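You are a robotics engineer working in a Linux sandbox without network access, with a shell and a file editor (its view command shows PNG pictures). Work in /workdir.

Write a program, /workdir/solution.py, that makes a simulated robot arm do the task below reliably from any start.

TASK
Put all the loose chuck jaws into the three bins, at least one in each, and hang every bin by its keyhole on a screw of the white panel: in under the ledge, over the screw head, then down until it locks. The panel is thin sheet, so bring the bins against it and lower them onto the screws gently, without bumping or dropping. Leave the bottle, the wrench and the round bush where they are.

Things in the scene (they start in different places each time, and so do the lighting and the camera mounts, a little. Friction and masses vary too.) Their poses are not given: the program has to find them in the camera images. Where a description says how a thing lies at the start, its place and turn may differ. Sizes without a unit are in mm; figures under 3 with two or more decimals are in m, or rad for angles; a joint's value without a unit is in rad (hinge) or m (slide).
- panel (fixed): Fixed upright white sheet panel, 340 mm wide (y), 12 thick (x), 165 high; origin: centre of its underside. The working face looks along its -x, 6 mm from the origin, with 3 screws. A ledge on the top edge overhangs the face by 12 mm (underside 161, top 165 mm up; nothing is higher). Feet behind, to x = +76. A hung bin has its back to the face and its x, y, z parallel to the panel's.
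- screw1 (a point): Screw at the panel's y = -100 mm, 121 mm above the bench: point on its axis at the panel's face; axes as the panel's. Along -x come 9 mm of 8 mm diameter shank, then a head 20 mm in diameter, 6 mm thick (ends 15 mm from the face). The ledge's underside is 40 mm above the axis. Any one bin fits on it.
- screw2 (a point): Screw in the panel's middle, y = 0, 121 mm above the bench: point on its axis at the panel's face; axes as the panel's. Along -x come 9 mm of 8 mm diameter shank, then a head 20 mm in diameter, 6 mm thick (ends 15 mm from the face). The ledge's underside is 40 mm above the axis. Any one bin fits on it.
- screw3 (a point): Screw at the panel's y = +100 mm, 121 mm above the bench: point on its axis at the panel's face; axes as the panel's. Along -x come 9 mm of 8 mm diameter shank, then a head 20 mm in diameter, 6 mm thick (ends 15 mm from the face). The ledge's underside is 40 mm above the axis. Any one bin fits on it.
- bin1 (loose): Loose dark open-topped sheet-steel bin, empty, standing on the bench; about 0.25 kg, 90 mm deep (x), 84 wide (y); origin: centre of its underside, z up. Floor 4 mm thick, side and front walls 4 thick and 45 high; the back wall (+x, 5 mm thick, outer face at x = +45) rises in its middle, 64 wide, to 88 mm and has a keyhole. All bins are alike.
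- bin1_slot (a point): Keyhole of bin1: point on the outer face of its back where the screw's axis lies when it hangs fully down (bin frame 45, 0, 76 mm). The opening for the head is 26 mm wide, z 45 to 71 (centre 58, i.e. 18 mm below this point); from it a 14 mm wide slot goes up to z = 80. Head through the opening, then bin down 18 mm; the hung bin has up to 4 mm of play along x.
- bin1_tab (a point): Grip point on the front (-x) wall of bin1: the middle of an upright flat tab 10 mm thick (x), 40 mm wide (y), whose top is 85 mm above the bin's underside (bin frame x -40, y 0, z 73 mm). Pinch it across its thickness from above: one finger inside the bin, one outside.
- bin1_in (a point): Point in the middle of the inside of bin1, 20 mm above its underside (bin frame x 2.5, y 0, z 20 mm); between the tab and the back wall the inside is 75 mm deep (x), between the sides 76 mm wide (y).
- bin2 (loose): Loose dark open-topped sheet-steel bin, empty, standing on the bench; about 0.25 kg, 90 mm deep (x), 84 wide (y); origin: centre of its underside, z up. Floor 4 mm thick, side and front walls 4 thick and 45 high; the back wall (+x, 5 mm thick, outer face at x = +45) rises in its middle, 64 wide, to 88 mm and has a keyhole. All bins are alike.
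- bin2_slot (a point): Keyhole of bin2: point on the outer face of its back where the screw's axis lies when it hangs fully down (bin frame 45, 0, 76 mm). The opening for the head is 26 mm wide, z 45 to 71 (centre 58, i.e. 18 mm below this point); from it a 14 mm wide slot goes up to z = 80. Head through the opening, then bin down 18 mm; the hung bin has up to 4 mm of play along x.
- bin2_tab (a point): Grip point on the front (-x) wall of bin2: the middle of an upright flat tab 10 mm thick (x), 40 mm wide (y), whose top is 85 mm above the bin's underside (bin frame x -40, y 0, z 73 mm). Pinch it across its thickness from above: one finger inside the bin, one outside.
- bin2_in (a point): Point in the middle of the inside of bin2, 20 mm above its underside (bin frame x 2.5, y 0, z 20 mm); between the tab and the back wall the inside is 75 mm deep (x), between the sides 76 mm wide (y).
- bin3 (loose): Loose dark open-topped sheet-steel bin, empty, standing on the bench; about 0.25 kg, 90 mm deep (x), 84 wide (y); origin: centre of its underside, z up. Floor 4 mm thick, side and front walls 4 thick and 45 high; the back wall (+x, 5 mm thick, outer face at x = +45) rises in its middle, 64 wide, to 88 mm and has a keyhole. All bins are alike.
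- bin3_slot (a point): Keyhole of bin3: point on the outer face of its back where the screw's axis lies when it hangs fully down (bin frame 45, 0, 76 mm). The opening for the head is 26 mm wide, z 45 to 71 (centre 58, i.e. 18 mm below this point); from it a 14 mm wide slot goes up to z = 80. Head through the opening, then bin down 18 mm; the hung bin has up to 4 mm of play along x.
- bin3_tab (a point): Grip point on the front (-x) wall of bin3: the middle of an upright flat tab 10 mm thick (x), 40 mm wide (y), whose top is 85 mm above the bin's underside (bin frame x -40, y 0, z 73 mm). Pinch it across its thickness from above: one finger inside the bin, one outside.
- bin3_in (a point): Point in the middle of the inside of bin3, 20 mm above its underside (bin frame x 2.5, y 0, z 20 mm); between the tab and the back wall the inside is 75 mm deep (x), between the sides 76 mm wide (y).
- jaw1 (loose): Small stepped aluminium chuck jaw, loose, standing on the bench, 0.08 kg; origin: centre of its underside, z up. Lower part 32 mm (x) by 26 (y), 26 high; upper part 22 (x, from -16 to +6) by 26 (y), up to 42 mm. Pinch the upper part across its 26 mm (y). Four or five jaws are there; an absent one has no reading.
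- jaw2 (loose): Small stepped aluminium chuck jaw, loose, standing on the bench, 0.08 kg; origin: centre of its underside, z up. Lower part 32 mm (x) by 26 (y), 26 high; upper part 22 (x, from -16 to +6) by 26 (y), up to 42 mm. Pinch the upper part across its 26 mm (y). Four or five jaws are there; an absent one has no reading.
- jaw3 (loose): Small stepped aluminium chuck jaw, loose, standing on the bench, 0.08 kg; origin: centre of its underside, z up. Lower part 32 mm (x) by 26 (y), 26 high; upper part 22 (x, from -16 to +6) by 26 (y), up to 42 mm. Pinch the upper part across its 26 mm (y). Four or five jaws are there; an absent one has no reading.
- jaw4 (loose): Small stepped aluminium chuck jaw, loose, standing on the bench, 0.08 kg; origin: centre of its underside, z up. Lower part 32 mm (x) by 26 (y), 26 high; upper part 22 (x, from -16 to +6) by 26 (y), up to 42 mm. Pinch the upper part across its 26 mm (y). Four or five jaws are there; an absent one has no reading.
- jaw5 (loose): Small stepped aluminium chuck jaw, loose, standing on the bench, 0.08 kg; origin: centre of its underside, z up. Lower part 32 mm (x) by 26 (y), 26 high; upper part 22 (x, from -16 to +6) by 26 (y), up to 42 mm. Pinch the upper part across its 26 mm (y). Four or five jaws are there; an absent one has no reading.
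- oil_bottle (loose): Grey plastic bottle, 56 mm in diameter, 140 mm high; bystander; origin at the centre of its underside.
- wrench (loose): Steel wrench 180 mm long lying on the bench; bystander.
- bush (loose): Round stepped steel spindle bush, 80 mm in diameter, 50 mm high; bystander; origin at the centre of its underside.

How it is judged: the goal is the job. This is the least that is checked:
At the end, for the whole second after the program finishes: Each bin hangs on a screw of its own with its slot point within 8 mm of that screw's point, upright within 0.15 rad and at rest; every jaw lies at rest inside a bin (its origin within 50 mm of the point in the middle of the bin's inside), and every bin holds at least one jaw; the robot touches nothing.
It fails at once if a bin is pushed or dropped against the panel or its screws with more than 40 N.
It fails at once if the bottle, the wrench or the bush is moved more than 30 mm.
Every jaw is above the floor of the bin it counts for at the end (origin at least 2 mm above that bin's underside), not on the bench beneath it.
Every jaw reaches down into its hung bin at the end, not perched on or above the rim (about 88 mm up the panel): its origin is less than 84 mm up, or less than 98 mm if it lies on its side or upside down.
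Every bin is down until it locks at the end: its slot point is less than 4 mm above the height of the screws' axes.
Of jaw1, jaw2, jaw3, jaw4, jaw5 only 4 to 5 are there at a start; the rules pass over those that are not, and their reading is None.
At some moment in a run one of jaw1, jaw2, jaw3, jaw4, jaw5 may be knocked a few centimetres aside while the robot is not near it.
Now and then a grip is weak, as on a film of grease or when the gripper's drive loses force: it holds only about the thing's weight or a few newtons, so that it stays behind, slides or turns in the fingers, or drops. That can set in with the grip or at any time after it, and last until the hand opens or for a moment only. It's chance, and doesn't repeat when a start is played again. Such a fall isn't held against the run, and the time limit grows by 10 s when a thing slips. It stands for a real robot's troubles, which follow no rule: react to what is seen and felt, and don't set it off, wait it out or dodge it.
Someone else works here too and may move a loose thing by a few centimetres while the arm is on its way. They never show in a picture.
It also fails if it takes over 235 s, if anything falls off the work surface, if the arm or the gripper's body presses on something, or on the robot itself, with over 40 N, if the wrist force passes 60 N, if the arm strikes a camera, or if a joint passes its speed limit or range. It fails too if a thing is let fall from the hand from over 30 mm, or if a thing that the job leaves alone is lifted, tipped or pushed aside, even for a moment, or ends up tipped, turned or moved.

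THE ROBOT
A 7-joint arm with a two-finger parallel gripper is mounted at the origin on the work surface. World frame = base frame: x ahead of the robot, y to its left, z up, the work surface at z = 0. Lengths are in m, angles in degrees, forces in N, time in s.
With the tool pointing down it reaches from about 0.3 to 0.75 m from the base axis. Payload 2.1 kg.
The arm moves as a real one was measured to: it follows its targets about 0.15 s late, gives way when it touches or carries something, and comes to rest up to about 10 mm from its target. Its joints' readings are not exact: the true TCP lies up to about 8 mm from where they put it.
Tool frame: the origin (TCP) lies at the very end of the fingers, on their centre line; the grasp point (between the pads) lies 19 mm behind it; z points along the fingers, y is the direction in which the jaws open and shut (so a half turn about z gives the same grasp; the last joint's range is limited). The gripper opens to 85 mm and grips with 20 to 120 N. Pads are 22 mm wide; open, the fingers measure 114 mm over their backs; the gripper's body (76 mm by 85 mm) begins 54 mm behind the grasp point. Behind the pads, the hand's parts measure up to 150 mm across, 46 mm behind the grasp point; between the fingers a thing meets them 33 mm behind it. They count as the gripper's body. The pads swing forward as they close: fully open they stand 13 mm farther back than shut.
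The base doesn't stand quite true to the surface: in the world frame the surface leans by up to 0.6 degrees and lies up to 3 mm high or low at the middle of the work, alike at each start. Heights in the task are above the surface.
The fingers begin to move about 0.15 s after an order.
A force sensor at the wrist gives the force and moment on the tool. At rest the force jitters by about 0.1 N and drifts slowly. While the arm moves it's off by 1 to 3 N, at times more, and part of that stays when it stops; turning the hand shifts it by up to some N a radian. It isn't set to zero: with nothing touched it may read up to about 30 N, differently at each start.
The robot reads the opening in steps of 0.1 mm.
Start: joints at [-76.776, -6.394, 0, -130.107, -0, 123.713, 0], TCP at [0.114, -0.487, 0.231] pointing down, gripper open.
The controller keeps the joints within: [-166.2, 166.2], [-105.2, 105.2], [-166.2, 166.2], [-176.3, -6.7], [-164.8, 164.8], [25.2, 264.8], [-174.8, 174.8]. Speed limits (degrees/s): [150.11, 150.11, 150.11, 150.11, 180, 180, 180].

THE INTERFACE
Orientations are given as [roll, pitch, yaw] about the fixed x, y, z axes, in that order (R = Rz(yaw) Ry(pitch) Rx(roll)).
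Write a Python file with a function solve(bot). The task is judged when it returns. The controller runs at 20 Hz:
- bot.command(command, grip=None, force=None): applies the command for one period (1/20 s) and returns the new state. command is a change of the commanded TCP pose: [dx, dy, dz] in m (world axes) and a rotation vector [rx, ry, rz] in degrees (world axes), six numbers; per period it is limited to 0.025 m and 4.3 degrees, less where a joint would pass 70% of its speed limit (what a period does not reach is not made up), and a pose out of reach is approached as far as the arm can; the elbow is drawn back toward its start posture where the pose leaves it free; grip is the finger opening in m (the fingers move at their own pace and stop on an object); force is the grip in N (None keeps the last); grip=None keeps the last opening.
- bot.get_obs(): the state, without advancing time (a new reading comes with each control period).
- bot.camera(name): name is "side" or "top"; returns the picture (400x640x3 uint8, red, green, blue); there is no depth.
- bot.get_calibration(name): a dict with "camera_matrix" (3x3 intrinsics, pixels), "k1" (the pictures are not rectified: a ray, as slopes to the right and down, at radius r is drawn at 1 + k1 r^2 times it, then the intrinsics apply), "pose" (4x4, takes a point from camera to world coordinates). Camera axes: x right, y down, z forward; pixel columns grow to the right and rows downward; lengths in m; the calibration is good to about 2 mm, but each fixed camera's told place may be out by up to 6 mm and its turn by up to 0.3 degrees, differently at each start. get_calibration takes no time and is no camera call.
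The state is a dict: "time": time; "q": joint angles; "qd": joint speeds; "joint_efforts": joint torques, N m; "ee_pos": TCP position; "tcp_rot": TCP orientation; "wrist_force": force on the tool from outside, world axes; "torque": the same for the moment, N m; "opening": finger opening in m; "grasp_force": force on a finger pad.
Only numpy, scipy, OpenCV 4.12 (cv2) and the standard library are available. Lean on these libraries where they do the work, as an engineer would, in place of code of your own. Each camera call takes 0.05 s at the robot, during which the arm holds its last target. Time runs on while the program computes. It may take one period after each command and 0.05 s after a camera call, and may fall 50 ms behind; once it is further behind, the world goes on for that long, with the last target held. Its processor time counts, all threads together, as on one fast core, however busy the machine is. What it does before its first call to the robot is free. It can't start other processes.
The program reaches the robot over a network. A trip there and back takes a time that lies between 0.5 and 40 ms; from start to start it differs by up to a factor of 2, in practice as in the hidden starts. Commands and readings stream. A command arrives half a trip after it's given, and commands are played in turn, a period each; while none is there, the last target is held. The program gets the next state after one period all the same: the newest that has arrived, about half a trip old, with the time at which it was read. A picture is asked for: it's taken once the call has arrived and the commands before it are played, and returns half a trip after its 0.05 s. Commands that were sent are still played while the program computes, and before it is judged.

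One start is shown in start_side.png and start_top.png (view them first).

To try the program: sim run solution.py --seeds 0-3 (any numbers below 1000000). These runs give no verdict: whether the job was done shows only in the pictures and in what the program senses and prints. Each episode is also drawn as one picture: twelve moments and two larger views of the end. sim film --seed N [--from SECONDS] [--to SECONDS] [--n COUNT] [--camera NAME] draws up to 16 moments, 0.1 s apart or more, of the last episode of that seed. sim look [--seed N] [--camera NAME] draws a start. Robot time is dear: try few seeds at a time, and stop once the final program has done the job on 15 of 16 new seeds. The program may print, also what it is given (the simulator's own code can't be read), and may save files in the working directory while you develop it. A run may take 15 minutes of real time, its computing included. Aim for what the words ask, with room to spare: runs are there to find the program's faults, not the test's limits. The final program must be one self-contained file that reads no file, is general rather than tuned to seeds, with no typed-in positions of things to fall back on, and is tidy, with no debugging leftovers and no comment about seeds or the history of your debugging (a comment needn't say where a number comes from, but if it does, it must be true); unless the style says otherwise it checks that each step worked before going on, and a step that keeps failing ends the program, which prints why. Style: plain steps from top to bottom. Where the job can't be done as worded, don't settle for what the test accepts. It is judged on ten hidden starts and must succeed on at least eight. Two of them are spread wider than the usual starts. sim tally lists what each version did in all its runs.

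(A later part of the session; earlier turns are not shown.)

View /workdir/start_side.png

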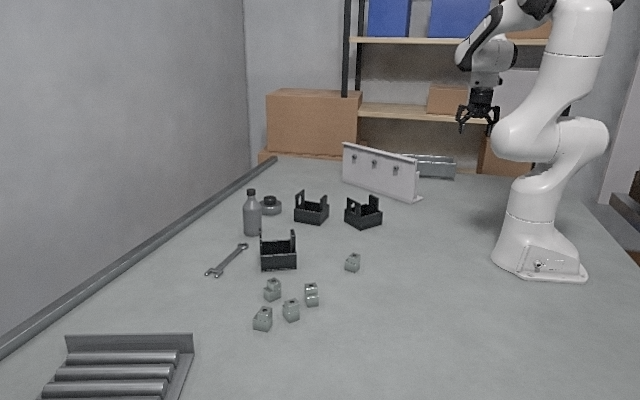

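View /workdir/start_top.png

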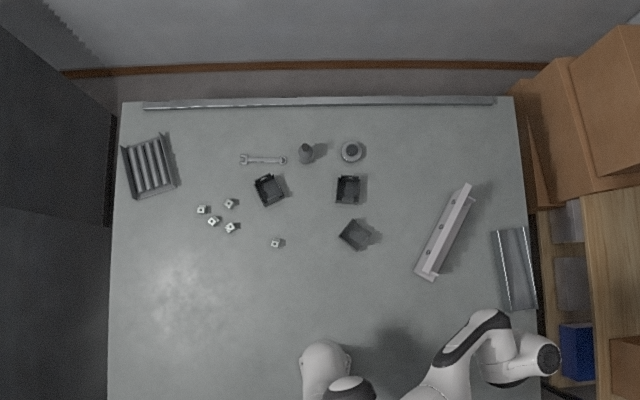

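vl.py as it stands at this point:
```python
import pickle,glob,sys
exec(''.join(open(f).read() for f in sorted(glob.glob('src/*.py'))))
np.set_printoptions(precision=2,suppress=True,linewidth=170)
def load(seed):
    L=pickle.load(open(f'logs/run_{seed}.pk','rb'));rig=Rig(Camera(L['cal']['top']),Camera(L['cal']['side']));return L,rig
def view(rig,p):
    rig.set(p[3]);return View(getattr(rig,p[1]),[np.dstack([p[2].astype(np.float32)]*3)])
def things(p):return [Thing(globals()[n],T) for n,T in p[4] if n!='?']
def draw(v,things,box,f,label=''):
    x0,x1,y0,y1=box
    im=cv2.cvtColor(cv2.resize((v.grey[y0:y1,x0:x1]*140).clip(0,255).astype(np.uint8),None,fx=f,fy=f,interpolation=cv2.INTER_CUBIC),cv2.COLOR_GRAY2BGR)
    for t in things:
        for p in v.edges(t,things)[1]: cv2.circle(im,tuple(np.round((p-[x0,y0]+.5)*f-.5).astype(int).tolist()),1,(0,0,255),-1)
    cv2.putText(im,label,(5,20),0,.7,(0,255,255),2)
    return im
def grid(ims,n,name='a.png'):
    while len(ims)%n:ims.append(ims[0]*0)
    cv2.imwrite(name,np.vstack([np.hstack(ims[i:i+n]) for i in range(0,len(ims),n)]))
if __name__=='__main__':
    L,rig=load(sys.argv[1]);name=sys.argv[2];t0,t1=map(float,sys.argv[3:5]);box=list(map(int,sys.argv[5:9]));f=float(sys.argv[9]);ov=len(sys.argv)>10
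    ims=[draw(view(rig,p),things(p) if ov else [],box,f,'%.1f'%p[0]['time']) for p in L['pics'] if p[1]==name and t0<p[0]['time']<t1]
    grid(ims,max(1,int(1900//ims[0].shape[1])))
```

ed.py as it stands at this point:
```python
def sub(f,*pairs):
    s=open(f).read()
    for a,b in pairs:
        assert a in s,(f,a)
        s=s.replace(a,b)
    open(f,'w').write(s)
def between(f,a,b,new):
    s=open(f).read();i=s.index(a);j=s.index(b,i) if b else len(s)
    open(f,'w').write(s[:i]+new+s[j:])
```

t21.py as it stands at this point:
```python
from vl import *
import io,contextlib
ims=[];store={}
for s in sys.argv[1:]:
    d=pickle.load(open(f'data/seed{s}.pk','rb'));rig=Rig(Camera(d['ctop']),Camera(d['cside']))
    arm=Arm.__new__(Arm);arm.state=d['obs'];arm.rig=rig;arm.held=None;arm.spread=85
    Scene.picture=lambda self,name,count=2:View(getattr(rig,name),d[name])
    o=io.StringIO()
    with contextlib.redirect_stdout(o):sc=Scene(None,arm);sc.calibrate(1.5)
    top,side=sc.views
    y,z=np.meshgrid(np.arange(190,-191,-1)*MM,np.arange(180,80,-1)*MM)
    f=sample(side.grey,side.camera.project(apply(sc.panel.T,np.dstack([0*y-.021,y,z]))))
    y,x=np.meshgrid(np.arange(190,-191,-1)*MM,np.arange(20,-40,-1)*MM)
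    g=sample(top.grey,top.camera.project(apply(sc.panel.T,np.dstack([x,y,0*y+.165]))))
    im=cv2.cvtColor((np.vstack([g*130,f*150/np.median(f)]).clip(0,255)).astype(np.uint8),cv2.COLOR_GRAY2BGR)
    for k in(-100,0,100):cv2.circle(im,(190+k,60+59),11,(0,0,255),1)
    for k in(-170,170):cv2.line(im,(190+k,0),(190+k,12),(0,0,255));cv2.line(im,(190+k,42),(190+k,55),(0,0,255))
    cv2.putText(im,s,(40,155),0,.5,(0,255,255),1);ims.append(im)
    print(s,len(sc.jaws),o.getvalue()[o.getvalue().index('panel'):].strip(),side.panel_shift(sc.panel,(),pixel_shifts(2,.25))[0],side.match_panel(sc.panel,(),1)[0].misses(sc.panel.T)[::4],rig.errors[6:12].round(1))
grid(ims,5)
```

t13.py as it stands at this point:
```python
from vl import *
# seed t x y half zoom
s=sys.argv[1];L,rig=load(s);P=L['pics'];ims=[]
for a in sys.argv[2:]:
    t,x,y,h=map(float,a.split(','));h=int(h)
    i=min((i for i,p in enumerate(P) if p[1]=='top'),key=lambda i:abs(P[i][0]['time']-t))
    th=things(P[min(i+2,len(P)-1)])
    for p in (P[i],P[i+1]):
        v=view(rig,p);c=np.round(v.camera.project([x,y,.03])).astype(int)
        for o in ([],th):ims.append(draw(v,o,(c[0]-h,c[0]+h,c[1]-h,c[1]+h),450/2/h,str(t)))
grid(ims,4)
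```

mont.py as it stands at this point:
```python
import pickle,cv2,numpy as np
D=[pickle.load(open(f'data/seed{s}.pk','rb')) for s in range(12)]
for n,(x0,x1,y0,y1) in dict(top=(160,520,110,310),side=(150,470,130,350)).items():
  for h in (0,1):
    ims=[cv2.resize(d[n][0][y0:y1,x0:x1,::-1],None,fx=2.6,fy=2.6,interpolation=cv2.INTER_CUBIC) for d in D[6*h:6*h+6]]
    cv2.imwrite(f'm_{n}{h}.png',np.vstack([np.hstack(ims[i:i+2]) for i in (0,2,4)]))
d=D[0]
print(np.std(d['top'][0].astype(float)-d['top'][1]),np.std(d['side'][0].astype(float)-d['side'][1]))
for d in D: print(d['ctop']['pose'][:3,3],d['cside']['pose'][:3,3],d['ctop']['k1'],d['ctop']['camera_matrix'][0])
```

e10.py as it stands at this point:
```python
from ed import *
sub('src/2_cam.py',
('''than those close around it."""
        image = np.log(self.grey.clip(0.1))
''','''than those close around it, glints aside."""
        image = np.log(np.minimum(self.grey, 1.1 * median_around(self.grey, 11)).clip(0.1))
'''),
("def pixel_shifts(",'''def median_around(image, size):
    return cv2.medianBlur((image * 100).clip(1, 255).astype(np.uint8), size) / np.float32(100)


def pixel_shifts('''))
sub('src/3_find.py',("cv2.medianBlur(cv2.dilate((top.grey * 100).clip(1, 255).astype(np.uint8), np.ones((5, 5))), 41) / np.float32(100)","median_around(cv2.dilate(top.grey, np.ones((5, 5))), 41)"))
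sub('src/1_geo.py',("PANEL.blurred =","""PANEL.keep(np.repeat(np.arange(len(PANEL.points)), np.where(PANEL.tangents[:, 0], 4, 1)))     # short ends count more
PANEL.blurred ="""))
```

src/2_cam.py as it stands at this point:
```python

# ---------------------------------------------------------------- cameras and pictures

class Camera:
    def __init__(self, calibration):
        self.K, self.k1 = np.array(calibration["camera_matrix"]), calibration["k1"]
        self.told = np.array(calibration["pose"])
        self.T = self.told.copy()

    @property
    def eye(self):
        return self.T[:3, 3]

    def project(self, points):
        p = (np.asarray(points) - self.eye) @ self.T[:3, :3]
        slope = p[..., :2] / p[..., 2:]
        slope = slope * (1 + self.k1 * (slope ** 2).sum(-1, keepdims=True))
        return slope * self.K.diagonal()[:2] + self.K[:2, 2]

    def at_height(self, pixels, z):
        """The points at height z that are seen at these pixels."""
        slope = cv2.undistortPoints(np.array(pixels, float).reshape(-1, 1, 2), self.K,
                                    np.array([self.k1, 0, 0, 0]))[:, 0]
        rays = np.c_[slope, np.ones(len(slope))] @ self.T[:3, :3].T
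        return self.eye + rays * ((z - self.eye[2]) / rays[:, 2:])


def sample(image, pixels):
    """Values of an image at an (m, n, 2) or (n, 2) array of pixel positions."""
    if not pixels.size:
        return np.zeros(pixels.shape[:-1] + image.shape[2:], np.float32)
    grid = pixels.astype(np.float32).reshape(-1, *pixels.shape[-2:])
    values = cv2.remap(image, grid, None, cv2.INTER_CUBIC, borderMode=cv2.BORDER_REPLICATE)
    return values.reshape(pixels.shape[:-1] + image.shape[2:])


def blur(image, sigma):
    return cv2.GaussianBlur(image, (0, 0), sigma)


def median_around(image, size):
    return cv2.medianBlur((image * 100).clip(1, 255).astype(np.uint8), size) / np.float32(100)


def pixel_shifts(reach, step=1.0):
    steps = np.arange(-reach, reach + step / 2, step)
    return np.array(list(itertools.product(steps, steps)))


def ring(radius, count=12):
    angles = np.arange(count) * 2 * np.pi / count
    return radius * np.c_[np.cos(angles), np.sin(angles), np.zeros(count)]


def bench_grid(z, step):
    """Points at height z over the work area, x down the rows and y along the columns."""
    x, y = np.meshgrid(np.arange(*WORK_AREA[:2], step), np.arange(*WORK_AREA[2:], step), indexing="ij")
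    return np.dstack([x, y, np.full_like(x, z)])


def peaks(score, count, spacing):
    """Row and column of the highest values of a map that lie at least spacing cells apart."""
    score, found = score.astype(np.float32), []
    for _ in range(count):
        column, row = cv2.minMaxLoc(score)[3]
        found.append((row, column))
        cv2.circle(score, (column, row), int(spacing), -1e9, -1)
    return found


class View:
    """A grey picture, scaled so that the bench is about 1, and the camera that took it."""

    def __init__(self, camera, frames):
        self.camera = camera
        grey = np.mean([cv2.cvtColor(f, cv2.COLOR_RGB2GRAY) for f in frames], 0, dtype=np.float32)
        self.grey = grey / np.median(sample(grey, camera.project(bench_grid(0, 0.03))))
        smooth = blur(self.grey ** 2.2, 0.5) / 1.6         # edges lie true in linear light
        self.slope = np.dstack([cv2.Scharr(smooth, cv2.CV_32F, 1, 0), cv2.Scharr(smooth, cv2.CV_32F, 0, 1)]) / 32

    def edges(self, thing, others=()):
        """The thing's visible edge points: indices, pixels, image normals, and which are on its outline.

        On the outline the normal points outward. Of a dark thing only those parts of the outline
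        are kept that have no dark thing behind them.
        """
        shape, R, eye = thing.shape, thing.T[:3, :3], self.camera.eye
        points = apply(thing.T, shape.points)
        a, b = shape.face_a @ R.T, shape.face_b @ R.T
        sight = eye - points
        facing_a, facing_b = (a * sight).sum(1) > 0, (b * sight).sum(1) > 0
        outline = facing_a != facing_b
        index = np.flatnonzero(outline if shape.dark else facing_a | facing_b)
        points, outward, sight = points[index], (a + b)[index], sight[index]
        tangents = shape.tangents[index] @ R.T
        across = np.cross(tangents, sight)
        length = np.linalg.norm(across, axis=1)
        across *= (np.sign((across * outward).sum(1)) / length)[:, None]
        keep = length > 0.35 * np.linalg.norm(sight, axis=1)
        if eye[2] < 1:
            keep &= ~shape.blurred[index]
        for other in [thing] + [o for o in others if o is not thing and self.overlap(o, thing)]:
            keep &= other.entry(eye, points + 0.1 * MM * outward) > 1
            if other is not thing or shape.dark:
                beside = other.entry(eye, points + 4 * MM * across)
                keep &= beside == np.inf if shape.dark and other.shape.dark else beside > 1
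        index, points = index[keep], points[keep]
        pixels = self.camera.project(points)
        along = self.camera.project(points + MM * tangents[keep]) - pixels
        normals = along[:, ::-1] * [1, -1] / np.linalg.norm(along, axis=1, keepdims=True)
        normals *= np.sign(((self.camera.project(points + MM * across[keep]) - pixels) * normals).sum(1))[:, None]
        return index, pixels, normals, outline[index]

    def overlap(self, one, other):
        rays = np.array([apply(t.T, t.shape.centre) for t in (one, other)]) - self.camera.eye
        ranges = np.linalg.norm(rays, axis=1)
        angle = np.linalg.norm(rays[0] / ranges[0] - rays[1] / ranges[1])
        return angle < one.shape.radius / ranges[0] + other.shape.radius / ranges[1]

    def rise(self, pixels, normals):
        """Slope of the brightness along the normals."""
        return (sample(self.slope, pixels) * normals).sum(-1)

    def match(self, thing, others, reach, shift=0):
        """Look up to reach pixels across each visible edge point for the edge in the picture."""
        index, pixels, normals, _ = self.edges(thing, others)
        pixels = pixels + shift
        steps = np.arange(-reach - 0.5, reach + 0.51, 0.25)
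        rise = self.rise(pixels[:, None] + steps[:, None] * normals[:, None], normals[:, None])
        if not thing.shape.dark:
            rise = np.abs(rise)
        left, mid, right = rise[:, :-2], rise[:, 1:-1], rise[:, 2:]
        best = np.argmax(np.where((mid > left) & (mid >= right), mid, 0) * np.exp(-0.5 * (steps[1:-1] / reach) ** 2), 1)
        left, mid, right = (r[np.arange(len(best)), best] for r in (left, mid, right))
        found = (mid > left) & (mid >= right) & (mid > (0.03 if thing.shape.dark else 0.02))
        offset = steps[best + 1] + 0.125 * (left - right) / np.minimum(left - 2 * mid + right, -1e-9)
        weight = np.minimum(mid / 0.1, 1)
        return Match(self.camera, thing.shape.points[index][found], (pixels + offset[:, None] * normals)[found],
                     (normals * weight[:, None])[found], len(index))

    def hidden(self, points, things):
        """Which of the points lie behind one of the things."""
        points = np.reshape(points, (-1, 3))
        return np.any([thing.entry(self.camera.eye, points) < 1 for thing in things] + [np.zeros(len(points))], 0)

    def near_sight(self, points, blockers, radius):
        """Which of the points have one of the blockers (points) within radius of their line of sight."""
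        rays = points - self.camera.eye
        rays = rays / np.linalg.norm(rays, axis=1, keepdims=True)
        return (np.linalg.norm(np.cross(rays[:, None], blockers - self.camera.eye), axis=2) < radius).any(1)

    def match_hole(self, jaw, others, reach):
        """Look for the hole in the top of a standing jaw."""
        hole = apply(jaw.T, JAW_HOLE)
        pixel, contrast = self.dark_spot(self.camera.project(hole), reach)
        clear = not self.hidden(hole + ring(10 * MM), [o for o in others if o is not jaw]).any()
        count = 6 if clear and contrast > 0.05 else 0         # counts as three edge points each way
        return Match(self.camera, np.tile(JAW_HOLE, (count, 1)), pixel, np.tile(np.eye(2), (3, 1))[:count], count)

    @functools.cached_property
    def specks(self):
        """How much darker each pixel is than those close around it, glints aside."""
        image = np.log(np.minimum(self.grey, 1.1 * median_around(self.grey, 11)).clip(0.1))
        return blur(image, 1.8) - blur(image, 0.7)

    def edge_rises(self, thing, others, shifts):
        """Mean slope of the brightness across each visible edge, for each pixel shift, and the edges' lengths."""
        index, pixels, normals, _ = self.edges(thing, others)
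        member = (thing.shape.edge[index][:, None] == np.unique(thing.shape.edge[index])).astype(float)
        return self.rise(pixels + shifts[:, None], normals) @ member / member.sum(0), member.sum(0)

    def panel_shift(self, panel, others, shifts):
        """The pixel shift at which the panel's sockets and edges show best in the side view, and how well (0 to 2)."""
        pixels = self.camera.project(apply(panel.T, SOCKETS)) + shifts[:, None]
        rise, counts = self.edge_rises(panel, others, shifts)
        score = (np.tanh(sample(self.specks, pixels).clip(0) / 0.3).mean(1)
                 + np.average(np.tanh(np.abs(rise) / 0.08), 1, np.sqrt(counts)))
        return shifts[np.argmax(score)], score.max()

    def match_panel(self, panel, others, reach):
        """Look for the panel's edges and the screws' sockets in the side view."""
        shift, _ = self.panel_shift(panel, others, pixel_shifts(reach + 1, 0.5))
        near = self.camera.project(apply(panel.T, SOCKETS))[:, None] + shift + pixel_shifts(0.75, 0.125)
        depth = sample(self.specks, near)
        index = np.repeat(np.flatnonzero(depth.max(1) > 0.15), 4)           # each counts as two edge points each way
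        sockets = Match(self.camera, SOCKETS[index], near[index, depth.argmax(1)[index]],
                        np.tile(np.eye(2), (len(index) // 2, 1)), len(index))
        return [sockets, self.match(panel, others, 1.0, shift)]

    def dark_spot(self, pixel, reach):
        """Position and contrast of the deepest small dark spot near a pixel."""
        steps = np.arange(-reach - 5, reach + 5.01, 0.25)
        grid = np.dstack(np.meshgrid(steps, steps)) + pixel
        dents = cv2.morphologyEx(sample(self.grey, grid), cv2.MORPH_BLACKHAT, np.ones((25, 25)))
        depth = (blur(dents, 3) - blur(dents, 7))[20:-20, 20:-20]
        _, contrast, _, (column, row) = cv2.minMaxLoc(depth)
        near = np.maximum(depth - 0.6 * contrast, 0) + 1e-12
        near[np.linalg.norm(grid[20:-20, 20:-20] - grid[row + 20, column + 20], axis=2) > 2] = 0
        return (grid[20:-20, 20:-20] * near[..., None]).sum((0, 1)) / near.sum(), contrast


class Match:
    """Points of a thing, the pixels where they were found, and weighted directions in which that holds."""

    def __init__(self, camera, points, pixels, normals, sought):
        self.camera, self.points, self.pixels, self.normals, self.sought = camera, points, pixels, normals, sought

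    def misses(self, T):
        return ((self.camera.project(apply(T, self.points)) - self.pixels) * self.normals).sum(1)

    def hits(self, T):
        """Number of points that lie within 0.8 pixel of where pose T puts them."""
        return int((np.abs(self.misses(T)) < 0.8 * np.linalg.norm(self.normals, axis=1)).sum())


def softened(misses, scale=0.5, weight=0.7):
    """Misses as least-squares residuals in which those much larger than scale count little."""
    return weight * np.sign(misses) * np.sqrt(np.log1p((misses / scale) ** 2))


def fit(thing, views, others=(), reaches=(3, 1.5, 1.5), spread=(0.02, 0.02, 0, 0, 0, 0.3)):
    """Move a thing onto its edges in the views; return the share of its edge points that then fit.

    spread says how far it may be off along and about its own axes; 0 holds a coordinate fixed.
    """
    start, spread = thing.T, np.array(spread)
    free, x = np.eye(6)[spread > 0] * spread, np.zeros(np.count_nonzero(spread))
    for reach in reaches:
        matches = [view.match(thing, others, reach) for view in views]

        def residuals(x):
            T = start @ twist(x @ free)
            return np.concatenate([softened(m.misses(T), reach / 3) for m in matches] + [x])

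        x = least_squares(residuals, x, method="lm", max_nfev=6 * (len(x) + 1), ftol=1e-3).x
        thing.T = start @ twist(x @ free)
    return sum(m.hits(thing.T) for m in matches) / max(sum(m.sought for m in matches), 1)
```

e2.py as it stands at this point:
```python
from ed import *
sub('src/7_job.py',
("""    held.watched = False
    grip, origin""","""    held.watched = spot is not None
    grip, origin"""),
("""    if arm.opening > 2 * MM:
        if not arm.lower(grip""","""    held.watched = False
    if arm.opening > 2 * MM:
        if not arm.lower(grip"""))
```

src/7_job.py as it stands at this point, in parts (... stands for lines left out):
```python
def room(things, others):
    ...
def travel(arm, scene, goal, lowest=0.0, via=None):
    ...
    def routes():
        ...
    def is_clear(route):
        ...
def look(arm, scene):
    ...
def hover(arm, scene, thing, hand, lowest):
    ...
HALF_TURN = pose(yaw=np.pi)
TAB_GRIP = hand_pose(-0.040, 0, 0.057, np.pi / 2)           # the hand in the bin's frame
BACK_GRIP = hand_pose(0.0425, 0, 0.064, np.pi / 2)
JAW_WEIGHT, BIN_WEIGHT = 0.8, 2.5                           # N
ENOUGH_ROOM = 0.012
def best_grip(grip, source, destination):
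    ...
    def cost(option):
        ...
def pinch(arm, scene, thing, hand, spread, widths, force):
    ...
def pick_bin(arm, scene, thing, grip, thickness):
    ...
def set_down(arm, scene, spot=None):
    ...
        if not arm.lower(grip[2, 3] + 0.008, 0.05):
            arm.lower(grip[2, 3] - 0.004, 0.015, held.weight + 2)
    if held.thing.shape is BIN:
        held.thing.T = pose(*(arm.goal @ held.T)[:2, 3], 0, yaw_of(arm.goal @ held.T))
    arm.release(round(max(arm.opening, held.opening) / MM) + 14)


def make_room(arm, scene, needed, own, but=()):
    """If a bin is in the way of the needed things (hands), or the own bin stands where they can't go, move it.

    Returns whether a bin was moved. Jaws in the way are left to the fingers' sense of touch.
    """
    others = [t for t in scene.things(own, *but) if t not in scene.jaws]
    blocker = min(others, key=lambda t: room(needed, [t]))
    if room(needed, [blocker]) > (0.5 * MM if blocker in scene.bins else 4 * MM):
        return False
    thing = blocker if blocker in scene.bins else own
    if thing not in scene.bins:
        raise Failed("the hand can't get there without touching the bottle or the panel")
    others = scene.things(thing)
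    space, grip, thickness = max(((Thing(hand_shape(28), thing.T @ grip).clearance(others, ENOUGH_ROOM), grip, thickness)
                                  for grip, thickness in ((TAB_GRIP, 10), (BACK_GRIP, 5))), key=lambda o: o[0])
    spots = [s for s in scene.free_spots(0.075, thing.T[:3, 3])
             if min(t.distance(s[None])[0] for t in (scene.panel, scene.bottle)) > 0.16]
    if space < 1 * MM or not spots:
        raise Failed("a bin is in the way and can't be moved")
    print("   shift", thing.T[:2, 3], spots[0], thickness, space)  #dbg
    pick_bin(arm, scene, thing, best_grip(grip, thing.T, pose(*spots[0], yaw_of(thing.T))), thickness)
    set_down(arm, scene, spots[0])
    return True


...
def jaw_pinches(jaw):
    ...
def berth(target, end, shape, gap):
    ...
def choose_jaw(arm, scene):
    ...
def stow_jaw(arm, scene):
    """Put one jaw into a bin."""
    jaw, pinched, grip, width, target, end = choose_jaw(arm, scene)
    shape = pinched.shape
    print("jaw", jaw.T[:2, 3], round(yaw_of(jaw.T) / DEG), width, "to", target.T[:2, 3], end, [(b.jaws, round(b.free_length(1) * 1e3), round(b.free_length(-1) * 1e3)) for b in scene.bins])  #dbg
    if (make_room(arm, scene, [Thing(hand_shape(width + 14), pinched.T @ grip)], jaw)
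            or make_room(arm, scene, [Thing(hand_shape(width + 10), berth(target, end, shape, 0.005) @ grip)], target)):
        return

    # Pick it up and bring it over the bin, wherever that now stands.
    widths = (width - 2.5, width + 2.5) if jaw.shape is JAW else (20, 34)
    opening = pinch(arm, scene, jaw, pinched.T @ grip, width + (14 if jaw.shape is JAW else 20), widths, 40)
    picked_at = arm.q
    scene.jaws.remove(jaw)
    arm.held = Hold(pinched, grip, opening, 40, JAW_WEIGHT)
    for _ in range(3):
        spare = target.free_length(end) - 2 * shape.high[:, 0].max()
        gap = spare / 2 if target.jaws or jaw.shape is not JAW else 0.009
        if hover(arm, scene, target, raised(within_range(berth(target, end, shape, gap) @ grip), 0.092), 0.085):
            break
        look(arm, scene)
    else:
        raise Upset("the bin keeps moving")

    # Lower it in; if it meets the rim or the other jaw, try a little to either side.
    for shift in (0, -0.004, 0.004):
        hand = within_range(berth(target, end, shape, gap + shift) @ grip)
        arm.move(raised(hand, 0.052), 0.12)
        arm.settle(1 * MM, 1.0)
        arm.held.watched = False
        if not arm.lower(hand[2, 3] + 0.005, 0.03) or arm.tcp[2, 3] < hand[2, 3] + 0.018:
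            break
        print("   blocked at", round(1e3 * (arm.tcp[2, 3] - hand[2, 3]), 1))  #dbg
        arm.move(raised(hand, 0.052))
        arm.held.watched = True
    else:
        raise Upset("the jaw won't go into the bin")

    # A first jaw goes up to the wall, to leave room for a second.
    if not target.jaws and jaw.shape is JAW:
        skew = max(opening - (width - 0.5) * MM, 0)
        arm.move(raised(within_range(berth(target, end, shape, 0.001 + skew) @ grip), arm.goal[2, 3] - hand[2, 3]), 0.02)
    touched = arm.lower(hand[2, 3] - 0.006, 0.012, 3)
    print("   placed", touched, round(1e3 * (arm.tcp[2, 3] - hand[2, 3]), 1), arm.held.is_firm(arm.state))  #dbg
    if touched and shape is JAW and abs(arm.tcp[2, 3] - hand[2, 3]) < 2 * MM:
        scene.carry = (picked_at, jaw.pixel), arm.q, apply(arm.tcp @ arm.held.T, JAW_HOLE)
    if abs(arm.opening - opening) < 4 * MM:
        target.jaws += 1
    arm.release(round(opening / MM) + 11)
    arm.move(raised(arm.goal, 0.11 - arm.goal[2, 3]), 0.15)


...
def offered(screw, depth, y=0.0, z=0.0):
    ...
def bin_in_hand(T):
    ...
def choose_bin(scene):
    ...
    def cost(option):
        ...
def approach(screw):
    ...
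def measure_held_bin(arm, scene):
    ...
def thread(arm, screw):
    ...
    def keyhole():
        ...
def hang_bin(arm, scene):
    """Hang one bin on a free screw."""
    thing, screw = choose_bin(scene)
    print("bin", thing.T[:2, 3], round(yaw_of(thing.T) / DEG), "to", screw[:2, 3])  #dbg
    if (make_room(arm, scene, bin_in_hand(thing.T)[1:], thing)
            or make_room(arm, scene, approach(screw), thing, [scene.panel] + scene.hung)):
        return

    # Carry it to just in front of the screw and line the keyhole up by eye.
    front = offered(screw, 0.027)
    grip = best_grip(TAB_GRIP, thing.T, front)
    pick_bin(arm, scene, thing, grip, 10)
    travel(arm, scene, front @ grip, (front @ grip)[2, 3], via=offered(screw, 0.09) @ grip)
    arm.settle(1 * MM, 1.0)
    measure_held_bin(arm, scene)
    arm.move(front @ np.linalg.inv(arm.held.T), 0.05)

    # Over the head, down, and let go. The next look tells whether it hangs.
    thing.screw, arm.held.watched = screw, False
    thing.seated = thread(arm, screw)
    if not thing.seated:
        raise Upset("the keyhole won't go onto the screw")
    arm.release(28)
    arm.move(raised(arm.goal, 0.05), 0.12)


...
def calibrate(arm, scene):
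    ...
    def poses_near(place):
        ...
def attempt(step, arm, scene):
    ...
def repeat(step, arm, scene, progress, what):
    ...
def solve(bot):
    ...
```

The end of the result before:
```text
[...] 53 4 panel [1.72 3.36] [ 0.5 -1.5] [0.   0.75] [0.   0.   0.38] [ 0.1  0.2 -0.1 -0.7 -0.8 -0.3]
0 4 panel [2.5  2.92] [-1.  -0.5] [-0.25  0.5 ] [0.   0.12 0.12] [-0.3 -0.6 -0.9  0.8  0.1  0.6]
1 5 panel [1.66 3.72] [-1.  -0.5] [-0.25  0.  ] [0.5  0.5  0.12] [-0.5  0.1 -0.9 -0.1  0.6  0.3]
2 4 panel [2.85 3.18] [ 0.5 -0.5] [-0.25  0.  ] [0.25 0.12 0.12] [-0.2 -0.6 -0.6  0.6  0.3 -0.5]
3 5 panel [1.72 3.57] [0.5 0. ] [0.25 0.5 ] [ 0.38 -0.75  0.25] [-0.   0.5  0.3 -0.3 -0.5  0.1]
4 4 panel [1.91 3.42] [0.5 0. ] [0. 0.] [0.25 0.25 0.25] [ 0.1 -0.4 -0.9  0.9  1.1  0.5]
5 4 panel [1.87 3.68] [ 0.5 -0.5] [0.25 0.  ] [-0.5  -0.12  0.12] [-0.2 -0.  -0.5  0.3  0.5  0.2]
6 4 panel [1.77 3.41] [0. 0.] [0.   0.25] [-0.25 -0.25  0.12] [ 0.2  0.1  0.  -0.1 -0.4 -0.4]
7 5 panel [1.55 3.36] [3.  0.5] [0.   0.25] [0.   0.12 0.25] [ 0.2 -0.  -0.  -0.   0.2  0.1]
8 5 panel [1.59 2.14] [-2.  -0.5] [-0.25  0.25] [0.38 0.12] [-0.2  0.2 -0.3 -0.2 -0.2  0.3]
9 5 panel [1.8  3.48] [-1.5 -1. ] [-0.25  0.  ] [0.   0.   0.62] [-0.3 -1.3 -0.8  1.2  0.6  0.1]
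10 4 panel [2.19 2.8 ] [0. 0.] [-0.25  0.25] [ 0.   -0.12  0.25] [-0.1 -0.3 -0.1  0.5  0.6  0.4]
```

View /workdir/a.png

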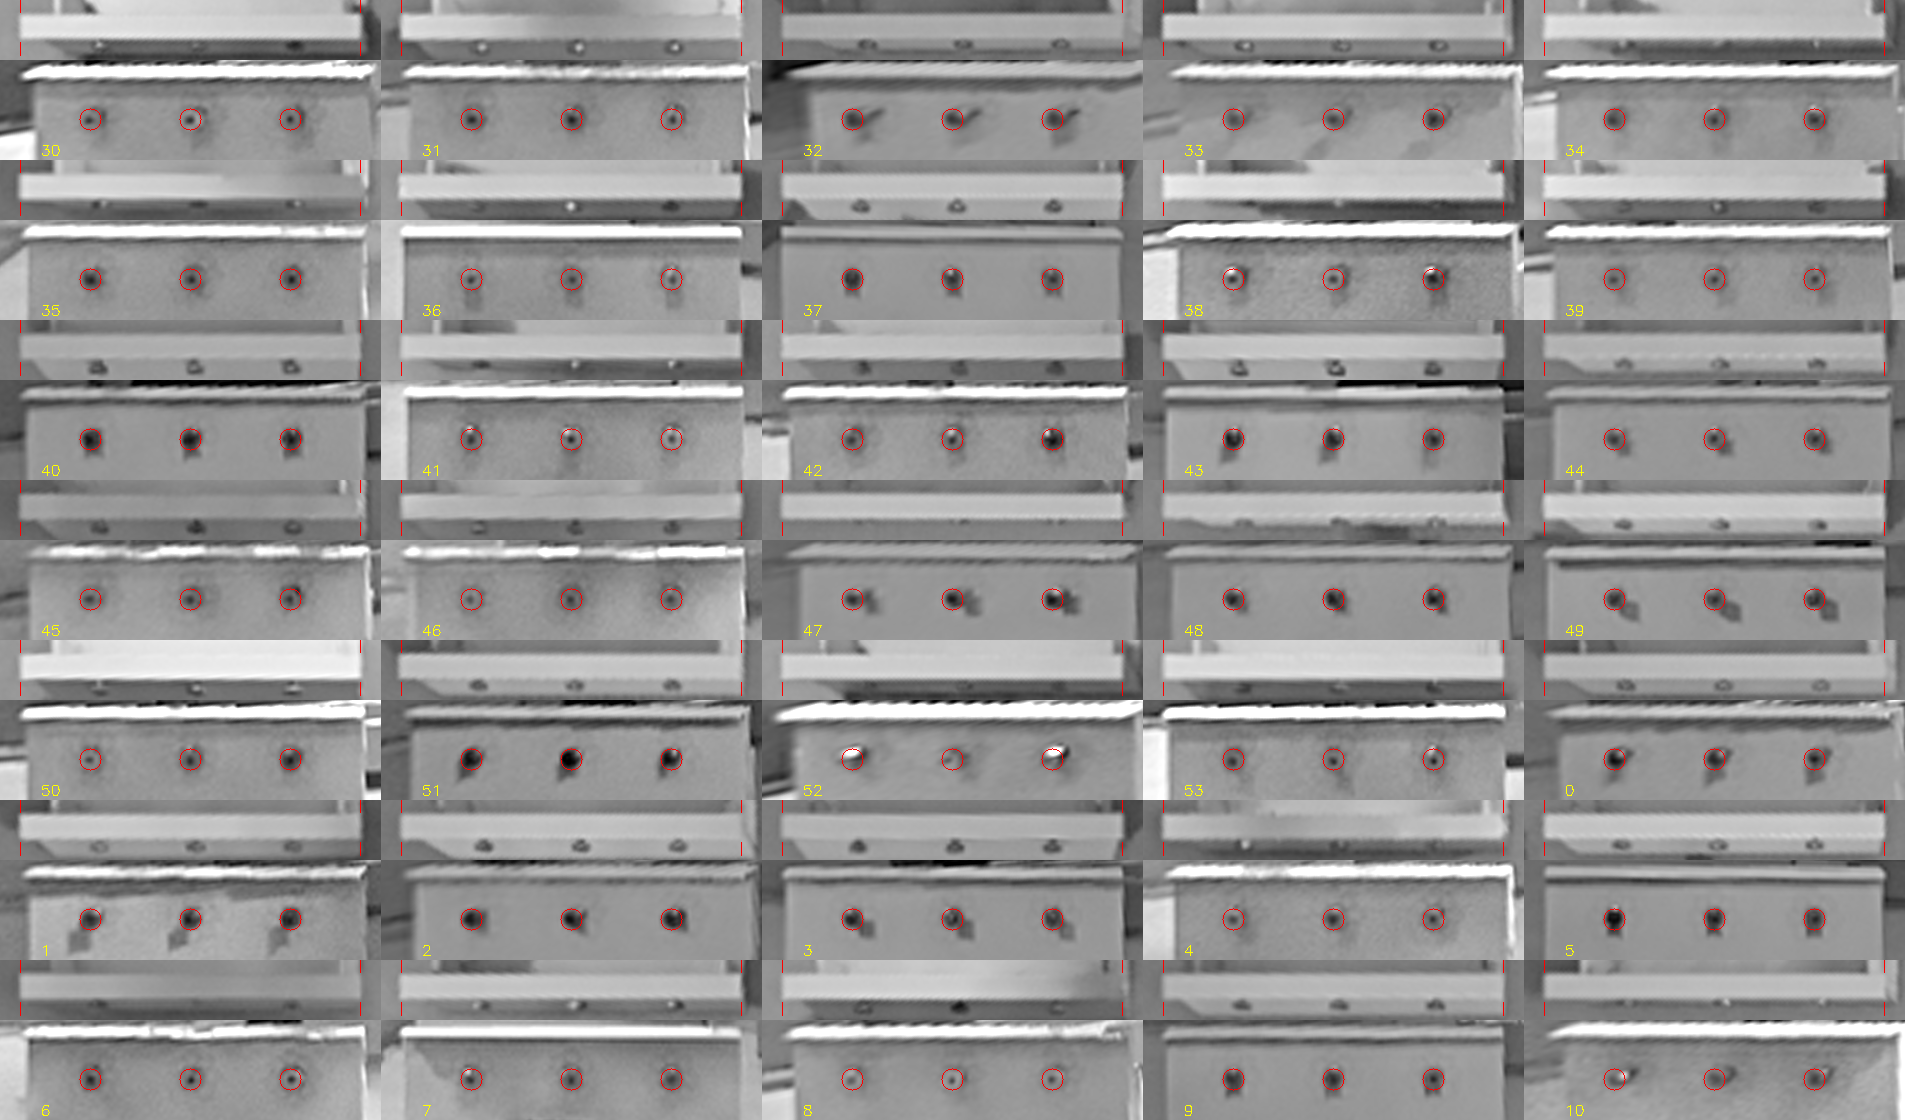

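```bash
cd /workdir; export OMP_NUM_THREADS=1; cat > t22.py <<'E'
from vl import *
import io,contextlib
mp=View.match_panel
for s in sys.argv[1:]:
    d=pickle.load(open(f'data/seed{s}.pk','rb'));rig=Rig(Camera(d['ctop']),Camera(d['cside']))
    arm=Arm.__new__(Arm);arm.state=d['obs'];arm.rig=rig;arm.held=None;arm.spread=85
    Scene.picture=lambda self,name,count=2:View(getattr(rig,name),d[name])
    View.match_panel=lambda *a:[]
    o=io.StringIO()
    with contextlib.redirect_stdout(o):sc=Scene(None,arm)
    top,side=sc.views;sh=pixel_shifts(4,.5);panel=sc.panel
    pixels = side.camera.project(apply(panel.T, SOCKETS)) + sh[:, None]
    rise, counts = side.edge_rises(panel, sc.things(), sh)
    a=np.tanh(sample(side.specks, pixels).clip(0) / 0.3).mean(1);b=np.average(np.tanh(np.abs(rise) / 0.08), 1, np.sqrt(counts))
    v=side.camera.eye-panel.T[:3,3]
    print(s,sh[a.argmax()],round(a.max(),2),sh[b.argmax()],round(b.max(),2),sh[(a+b).argmax()],round(np.degrees(wrap(np.arctan2(v[1],v[0])-yaw_of(panel.T)-np.pi))))
    if s=='52':print(np.round(100*a.reshape(17,17).T[5:11]).astype(int));print(np.round(100*b.reshape(17,17).T[5:11]).astype(int))
E
(seq 30 53; seq 0 11) | xargs -P4 -n9 python t22.py
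```

```text
39 [ 0.5 -0.5] 0.71 [0. 1.] 0.88 [ 0.5 -0.5] 23
40 [0.5 0. ] 0.99 [ 0.5 -1. ] 0.99 [0.5 0. ] 17
41 [ 0.5 -0.5] 0.8 [0.  1.5] 0.87 [ 0.5 -0.5] 10
42 [0. 0.] 0.87 [-0.5  1.5] 0.76 [0. 0.] 18
43 [0. 0.] 0.94 [ 0.  -1.5] 1.0 [0. 0.] 5
44 [ 0.  -0.5] 0.84 [-0.5  0. ] 0.99 [0. 0.] 25
45 [-1.5 -0.5] 0.77 [-1.5 -0.5] 0.89 [-1.5 -0.5] 27
46 [ 0.  -0.5] 0.66 [ 1.5 -1. ] 0.88 [0. 0.] 15
47 [0. 0.] 0.96 [-0.5 -1. ] 0.91 [0.5 0.5] 46
30 [ 0.  -0.5] 0.79 [ 1.  -0.5] 0.67 [ 0.5 -0.5] 37
31 [ 0.  -0.5] 0.87 [-0.5  0. ] 0.94 [-0.5 -0.5] 18
32 [ 0.  -0.5] 0.82 [ 0.  -1.5] 0.91 [0. 0.] 58
33 [-0.5 -0.5] 0.78 [-0.5 -1. ] 0.87 [-0.5  0. ] 41
34 [ 0.5 -0.5] 0.8 [ 0.5 -2. ] 0.73 [ 0.5 -0.5] 33
35 [-2.5 -0.5] 0.92 [-2.5 -2. ] 0.95 [-2.5 -0.5] 14
36 [ 1.5 -0.5] 0.7 [ 2.  -1.5] 0.82 [ 1.5 -0.5] -2
37 [0. 0.] 0.85 [ 0.  -0.5] 0.99 [0. 0.] -9
38 [ 0.5 -0.5] 0.83 [ 1. -2.] 0.94 [ 0.5 -0.5] 35
48 [ 0.  -0.5] 0.97 [0. 0.] 1.0 [ 0.  -0.5] 24
49 [0.5 0. ] 0.88 [ 0. -1.] 1.0 [0.5 0. ] 5
50 [-1.  -0.5] 0.81 [-0.5  1. ] 0.99 [-0.5 -0.5] 16
51 [-1.  -0.5] 1.0 [0. 0.] 0.99 [-0.5  0. ] 30
52 [ 3.5 -0.5] 0.72 [0.5 0. ] 0.89 [ 3.  -0.5] 52
[[ 0  0  0  0  0  0  1  3  5  3  6  8 10 23 38 50 45]
 [ 0  0  0  0  0  0  2  8 14 15 10 10 18 38 60 66 57]
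 [ 0  0  0  0  0  0  2 14 25 28 25 23 29 52 69 72 61]
 [ 0  0  0  0  0  0  2 13 23 26 24 24 29 52 68 69 57]
 [ 0  0  0  0  0  0  1  5 11 13 14 19 27 47 61 59 44]
 [ 0  0  0  0  0  0  0  0  1  3  6 16 26 42 53 49 33]]
[[35 40 52 60 64 62 53 67 82 78 81 68 53 65 63 54 39]
 [46 50 56 60 61 56 48 65 83 88 84 69 53 65 65 63 57]
 [42 25 54 62 64 61 54 71 86 89 84 69 55 64 63 59 53]
 [45 51 58 60 43 56 53 72 86 89 84 69 56 62 56 52 49]
 [41 46 51 55 54 53 46 56 78 87 82 65 50 56 55 51 47]
 [43 51 58 63 64 60 53 75 88 88 68 58 55 58 53 40 44]]
53 [ 0.5 -0.5] 0.85 [1. 1.] 0.98 [ 0.5 -0.5] 10
0 [-1.  -0.5] 0.96 [-1.  -1.5] 0.92 [-1.  0.] 41
1 [-1.   0.5] 0.96 [-1.  -0.5] 0.89 [-1.  0.] 22
2 [-0.5  0. ] 0.99 [-0.5  0. ] 0.99 [-0.5  0. ] 39
3 [0.5 0. ] 0.88 [ 0. -1.] 1.0 [0.5 0. ] 7
4 [-0.5 -0.5] 0.82 [0. 0.] 0.99 [ 0.  -0.5] 27
5 [ 0.5 -0.5] 0.95 [ 0. -1.] 1.0 [ 0.  -0.5] -3
6 [0. 0.] 0.89 [0. 0.] 0.98 [0. 0.] 13
7 [0.5 0. ] 0.83 [0.5 1.5] 0.86 [0.5 0. ] 3
8 [-1.5  0. ] 0.5 [-1.  -1.5] 0.85 [-1.5  0. ] 32
9 [-0.5  0. ] 0.89 [ 0.  -0.5] 0.99 [-0.5  0. ] 6
10 [-0.5  0. ] 0.6 [-0.5 -2. ] 0.89 [-0.5  0. ] 48
11 [-0.5  0. ] 0.6 [-0.5  0. ] 0.97 [-0.5  0. ] 23
```

```bash
cd /workdir; export OMP_NUM_THREADS=1; python - <<'E'
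from ed import *
sub('src/2_cam.py',("score = (np.tanh(sample(self.specks","score = (0.4 * np.tanh(sample(self.specks"),(" and how well (0 to 2).",", and how well."),("side view,, and","side view, and"))
sub('src/7_job.py',
("def make_room(arm, scene, needed, own, but=()):","def make_room(arm, scene, needed, own, others):"),
("""    \"\"\"If a bin is in the way of the needed things (hands), or the own bin stands where they can't go, move it.

    Returns whether a bin was moved. Jaws in the way are left to the fingers' sense of touch.
    \"\"\"
    others = [t for t in scene.things(own, *but) if t not in scene.jaws]
    blocker = min(others, key=lambda t: room(needed, [t]))
    if room(needed, [blocker]) > (0.5 * MM if blocker in scene.bins else 4 * MM):
        return False
    thing = blocker if blocker in scene.bins else own
    if thing not in scene.bins:
        raise Failed("the hand can't get there without touching the bottle or the panel")
""","""    \"\"\"If one of the others takes up needed space, move it if it is a bin, or else move the own bin.

    Returns whether a bin was moved. Jaws in the way are left to the fingers' sense of touch.
    \"\"\"
    blockers = [t for t in others if t is not own and t not in scene.jaws
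                and room(needed, [t]) < (0.5 * MM if t in scene.bins else 4 * MM)]
    if not blockers:
        return False
    thing = blockers[0] if blockers[0] in scene.bins else own
    if thing not in scene.bins:
        raise Failed("the hand can't get to a jaw without touching a thing that is to be left alone")
"""),
("pinched.T @ grip)], jaw)","pinched.T @ grip)], jaw, scene.things())"),
("0.005) @ grip)], target)):","0.005) @ grip)], target, scene.things())):"),
("bin_in_hand(thing.T)[1:], thing)\n","bin_in_hand(thing.T)[1:], thing, scene.things())\n"),
("thing, [scene.panel] + scene.hung)):","thing, scene.bins)):"))
E
python t21.py 52 46 45 53 8 35 30; python t13.py 23 22,.74,-.09,30; python - <<'E'
from vl import *
import io,contextlib
d=pickle.load(open(f'data/seed51.pk','rb'));rig=Rig(Camera(d['ctop']),Camera(d['cside']))
arm=Arm.__new__(Arm);arm.state=d['obs'];arm.rig=rig;arm.held=None;arm.spread=85
Scene.picture=lambda self,name,count=2:View(getattr(rig,name),d[name])
sc=Scene(None,arm);print(apply(np.linalg.inv(sc.panel.T),sc.bush.T[:3,3])*1e3)
E
```

```text
52 4 panel [1.35 2.57] [-0.5  0. ] [0.   0.25] [] [ 0.   0.   0.4 -0.7 -0.5 -0.7]
46 4 panel [0.96 2.87] [ 1.  -1.5] [0. 0.] [0.25 0.38 0.38] [ 0.2  0.   0.2 -0.1  0.2  0.4]
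45 4 panel [1.66 2.4 ] [ 0.  -1.5] [-0.25  0.  ] [0.25 0.12 0.25] [ 0.1 -0.2  0.2  0.6 -0.   0.7]
53 4 panel [1.21 2.87] [ 0.5 -1.5] [0.   0.75] [0.   0.   0.38] [ 0.1  0.2 -0.1 -0.7 -0.8 -0.3]
8 5 panel [1.31 1.86] [-2.  -0.5] [0.   0.25] [0.5  0.25] [-0.2  0.3 -0.3 -0.1 -0.2  0.4]
35 4 panel [2.07 2.13] [-1.  -0.5] [0.   0.25] [-0.25 -0.38 -0.12] [ 0.1 -0.7 -0.8  0.7  0.1  0.5]
30 4 panel [0.93 2.7 ] [ 1.5 -0.5] [0.   0.25] [0.12 0.12 0.38] [ 0.6  0.3 -0.4 -0.7  0.3  0.2]
[0.6  0.58 0.47 0.12] panel [1.65 3.04] [-0.5 -0.5]
[-114.96  127.72    0.  ]
```

```bash
cd /workdir; export OMP_NUM_THREADS=1; cat > t23.py <<'E'
from vl import *
import io,contextlib
for s in sys.argv[1:]:
    d=pickle.load(open(f'data/seed{s}.pk','rb'));rig=Rig(Camera(d['ctop']),Camera(d['cside']))
    arm=Arm.__new__(Arm);arm.state=d['obs'];arm.rig=rig;arm.held=None;arm.spread=85
    Scene.picture=lambda self,name,count=2:View(getattr(rig,name),d[name])
    with contextlib.redirect_stdout(io.StringIO()):sc=Scene(None,arm)
    top,side=sc.views
    ys=np.arange(150,200,2)*MM
    for sg in (-1,1):
        pts=np.array([[[x,sg*y,.165] for x in (-.014,-.006,.002)] for y in ys])
        print(s,sg,np.round(100*sample(top.grey,top.camera.project(apply(sc.panel.T,pts))).mean(1)).astype(int))
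print(np.arange(150,200,2))
E
python t23.py 35 2 0 32 8 45
```

```text
35 -1 [119 119 119 120 119 118 117 118 122 130 141 141 115  93  94  99 104 107 108 110 111 112 112 112 111]
35 1 [167 167 167 167 167 167 168 169 172 172 169 154 133 105  85  76  81  82  83  83  83  83  84  85  88]
2 -1 [142 141 141 141 140 141 141 140 139 135 129 121 119 121 126 131 127 111  86  74  76  82  85  86  87]
2 1 [146 147 147 147 147 147 149 150 149 143 127 106  92  88  89  90  90  91  91  92  93  93  92  92  92]
0 -1 [145 144 143 144 143 143 144 144 144 143 138 131 127 128 128 118 101  86  85  91  94  94  95  96  97]
0 1 [140 140 139 140 142 142 143 144 142 130 110  92  84  85  89  90  90  90  90  91  92  92  92  92  92]
32 -1 [130 130 130 130 129 130 130 130 130 128 123 116 112 112 114 116 118 119 119 117 104  87  80  84  89]
32 1 [130 131 130 130 131 131 131 132 133 127 113  96  89  88  89  90  90  90  90  89  89  89  89  89  88]
8 -1 [ 99 100 101 102 103 103 102 101 103 108 114 110  96  84  82  87  92  94  95  95  96  97  99  99 100]
8 1 [158 158 156 157 156 156 156 158 158 156 145 128 114 111 110 111 112 113 113 114 115 115 114 113 113]
45 -1 [120 120 121 121 120 119 119 122 129 133 134 130 105  77  70  76  82  84  84  84  84  84  85  86  85]
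45 1 [127 127 126 125 126 127 127 127 127 124 115  96  79  72  73  72  72  73  73  74  75  75  75  75  75]
[150 152 154 156 158 160 162 164 166 168 170 172 174 176 178 180 182 184 186 188 190 192 194 196 198]
```

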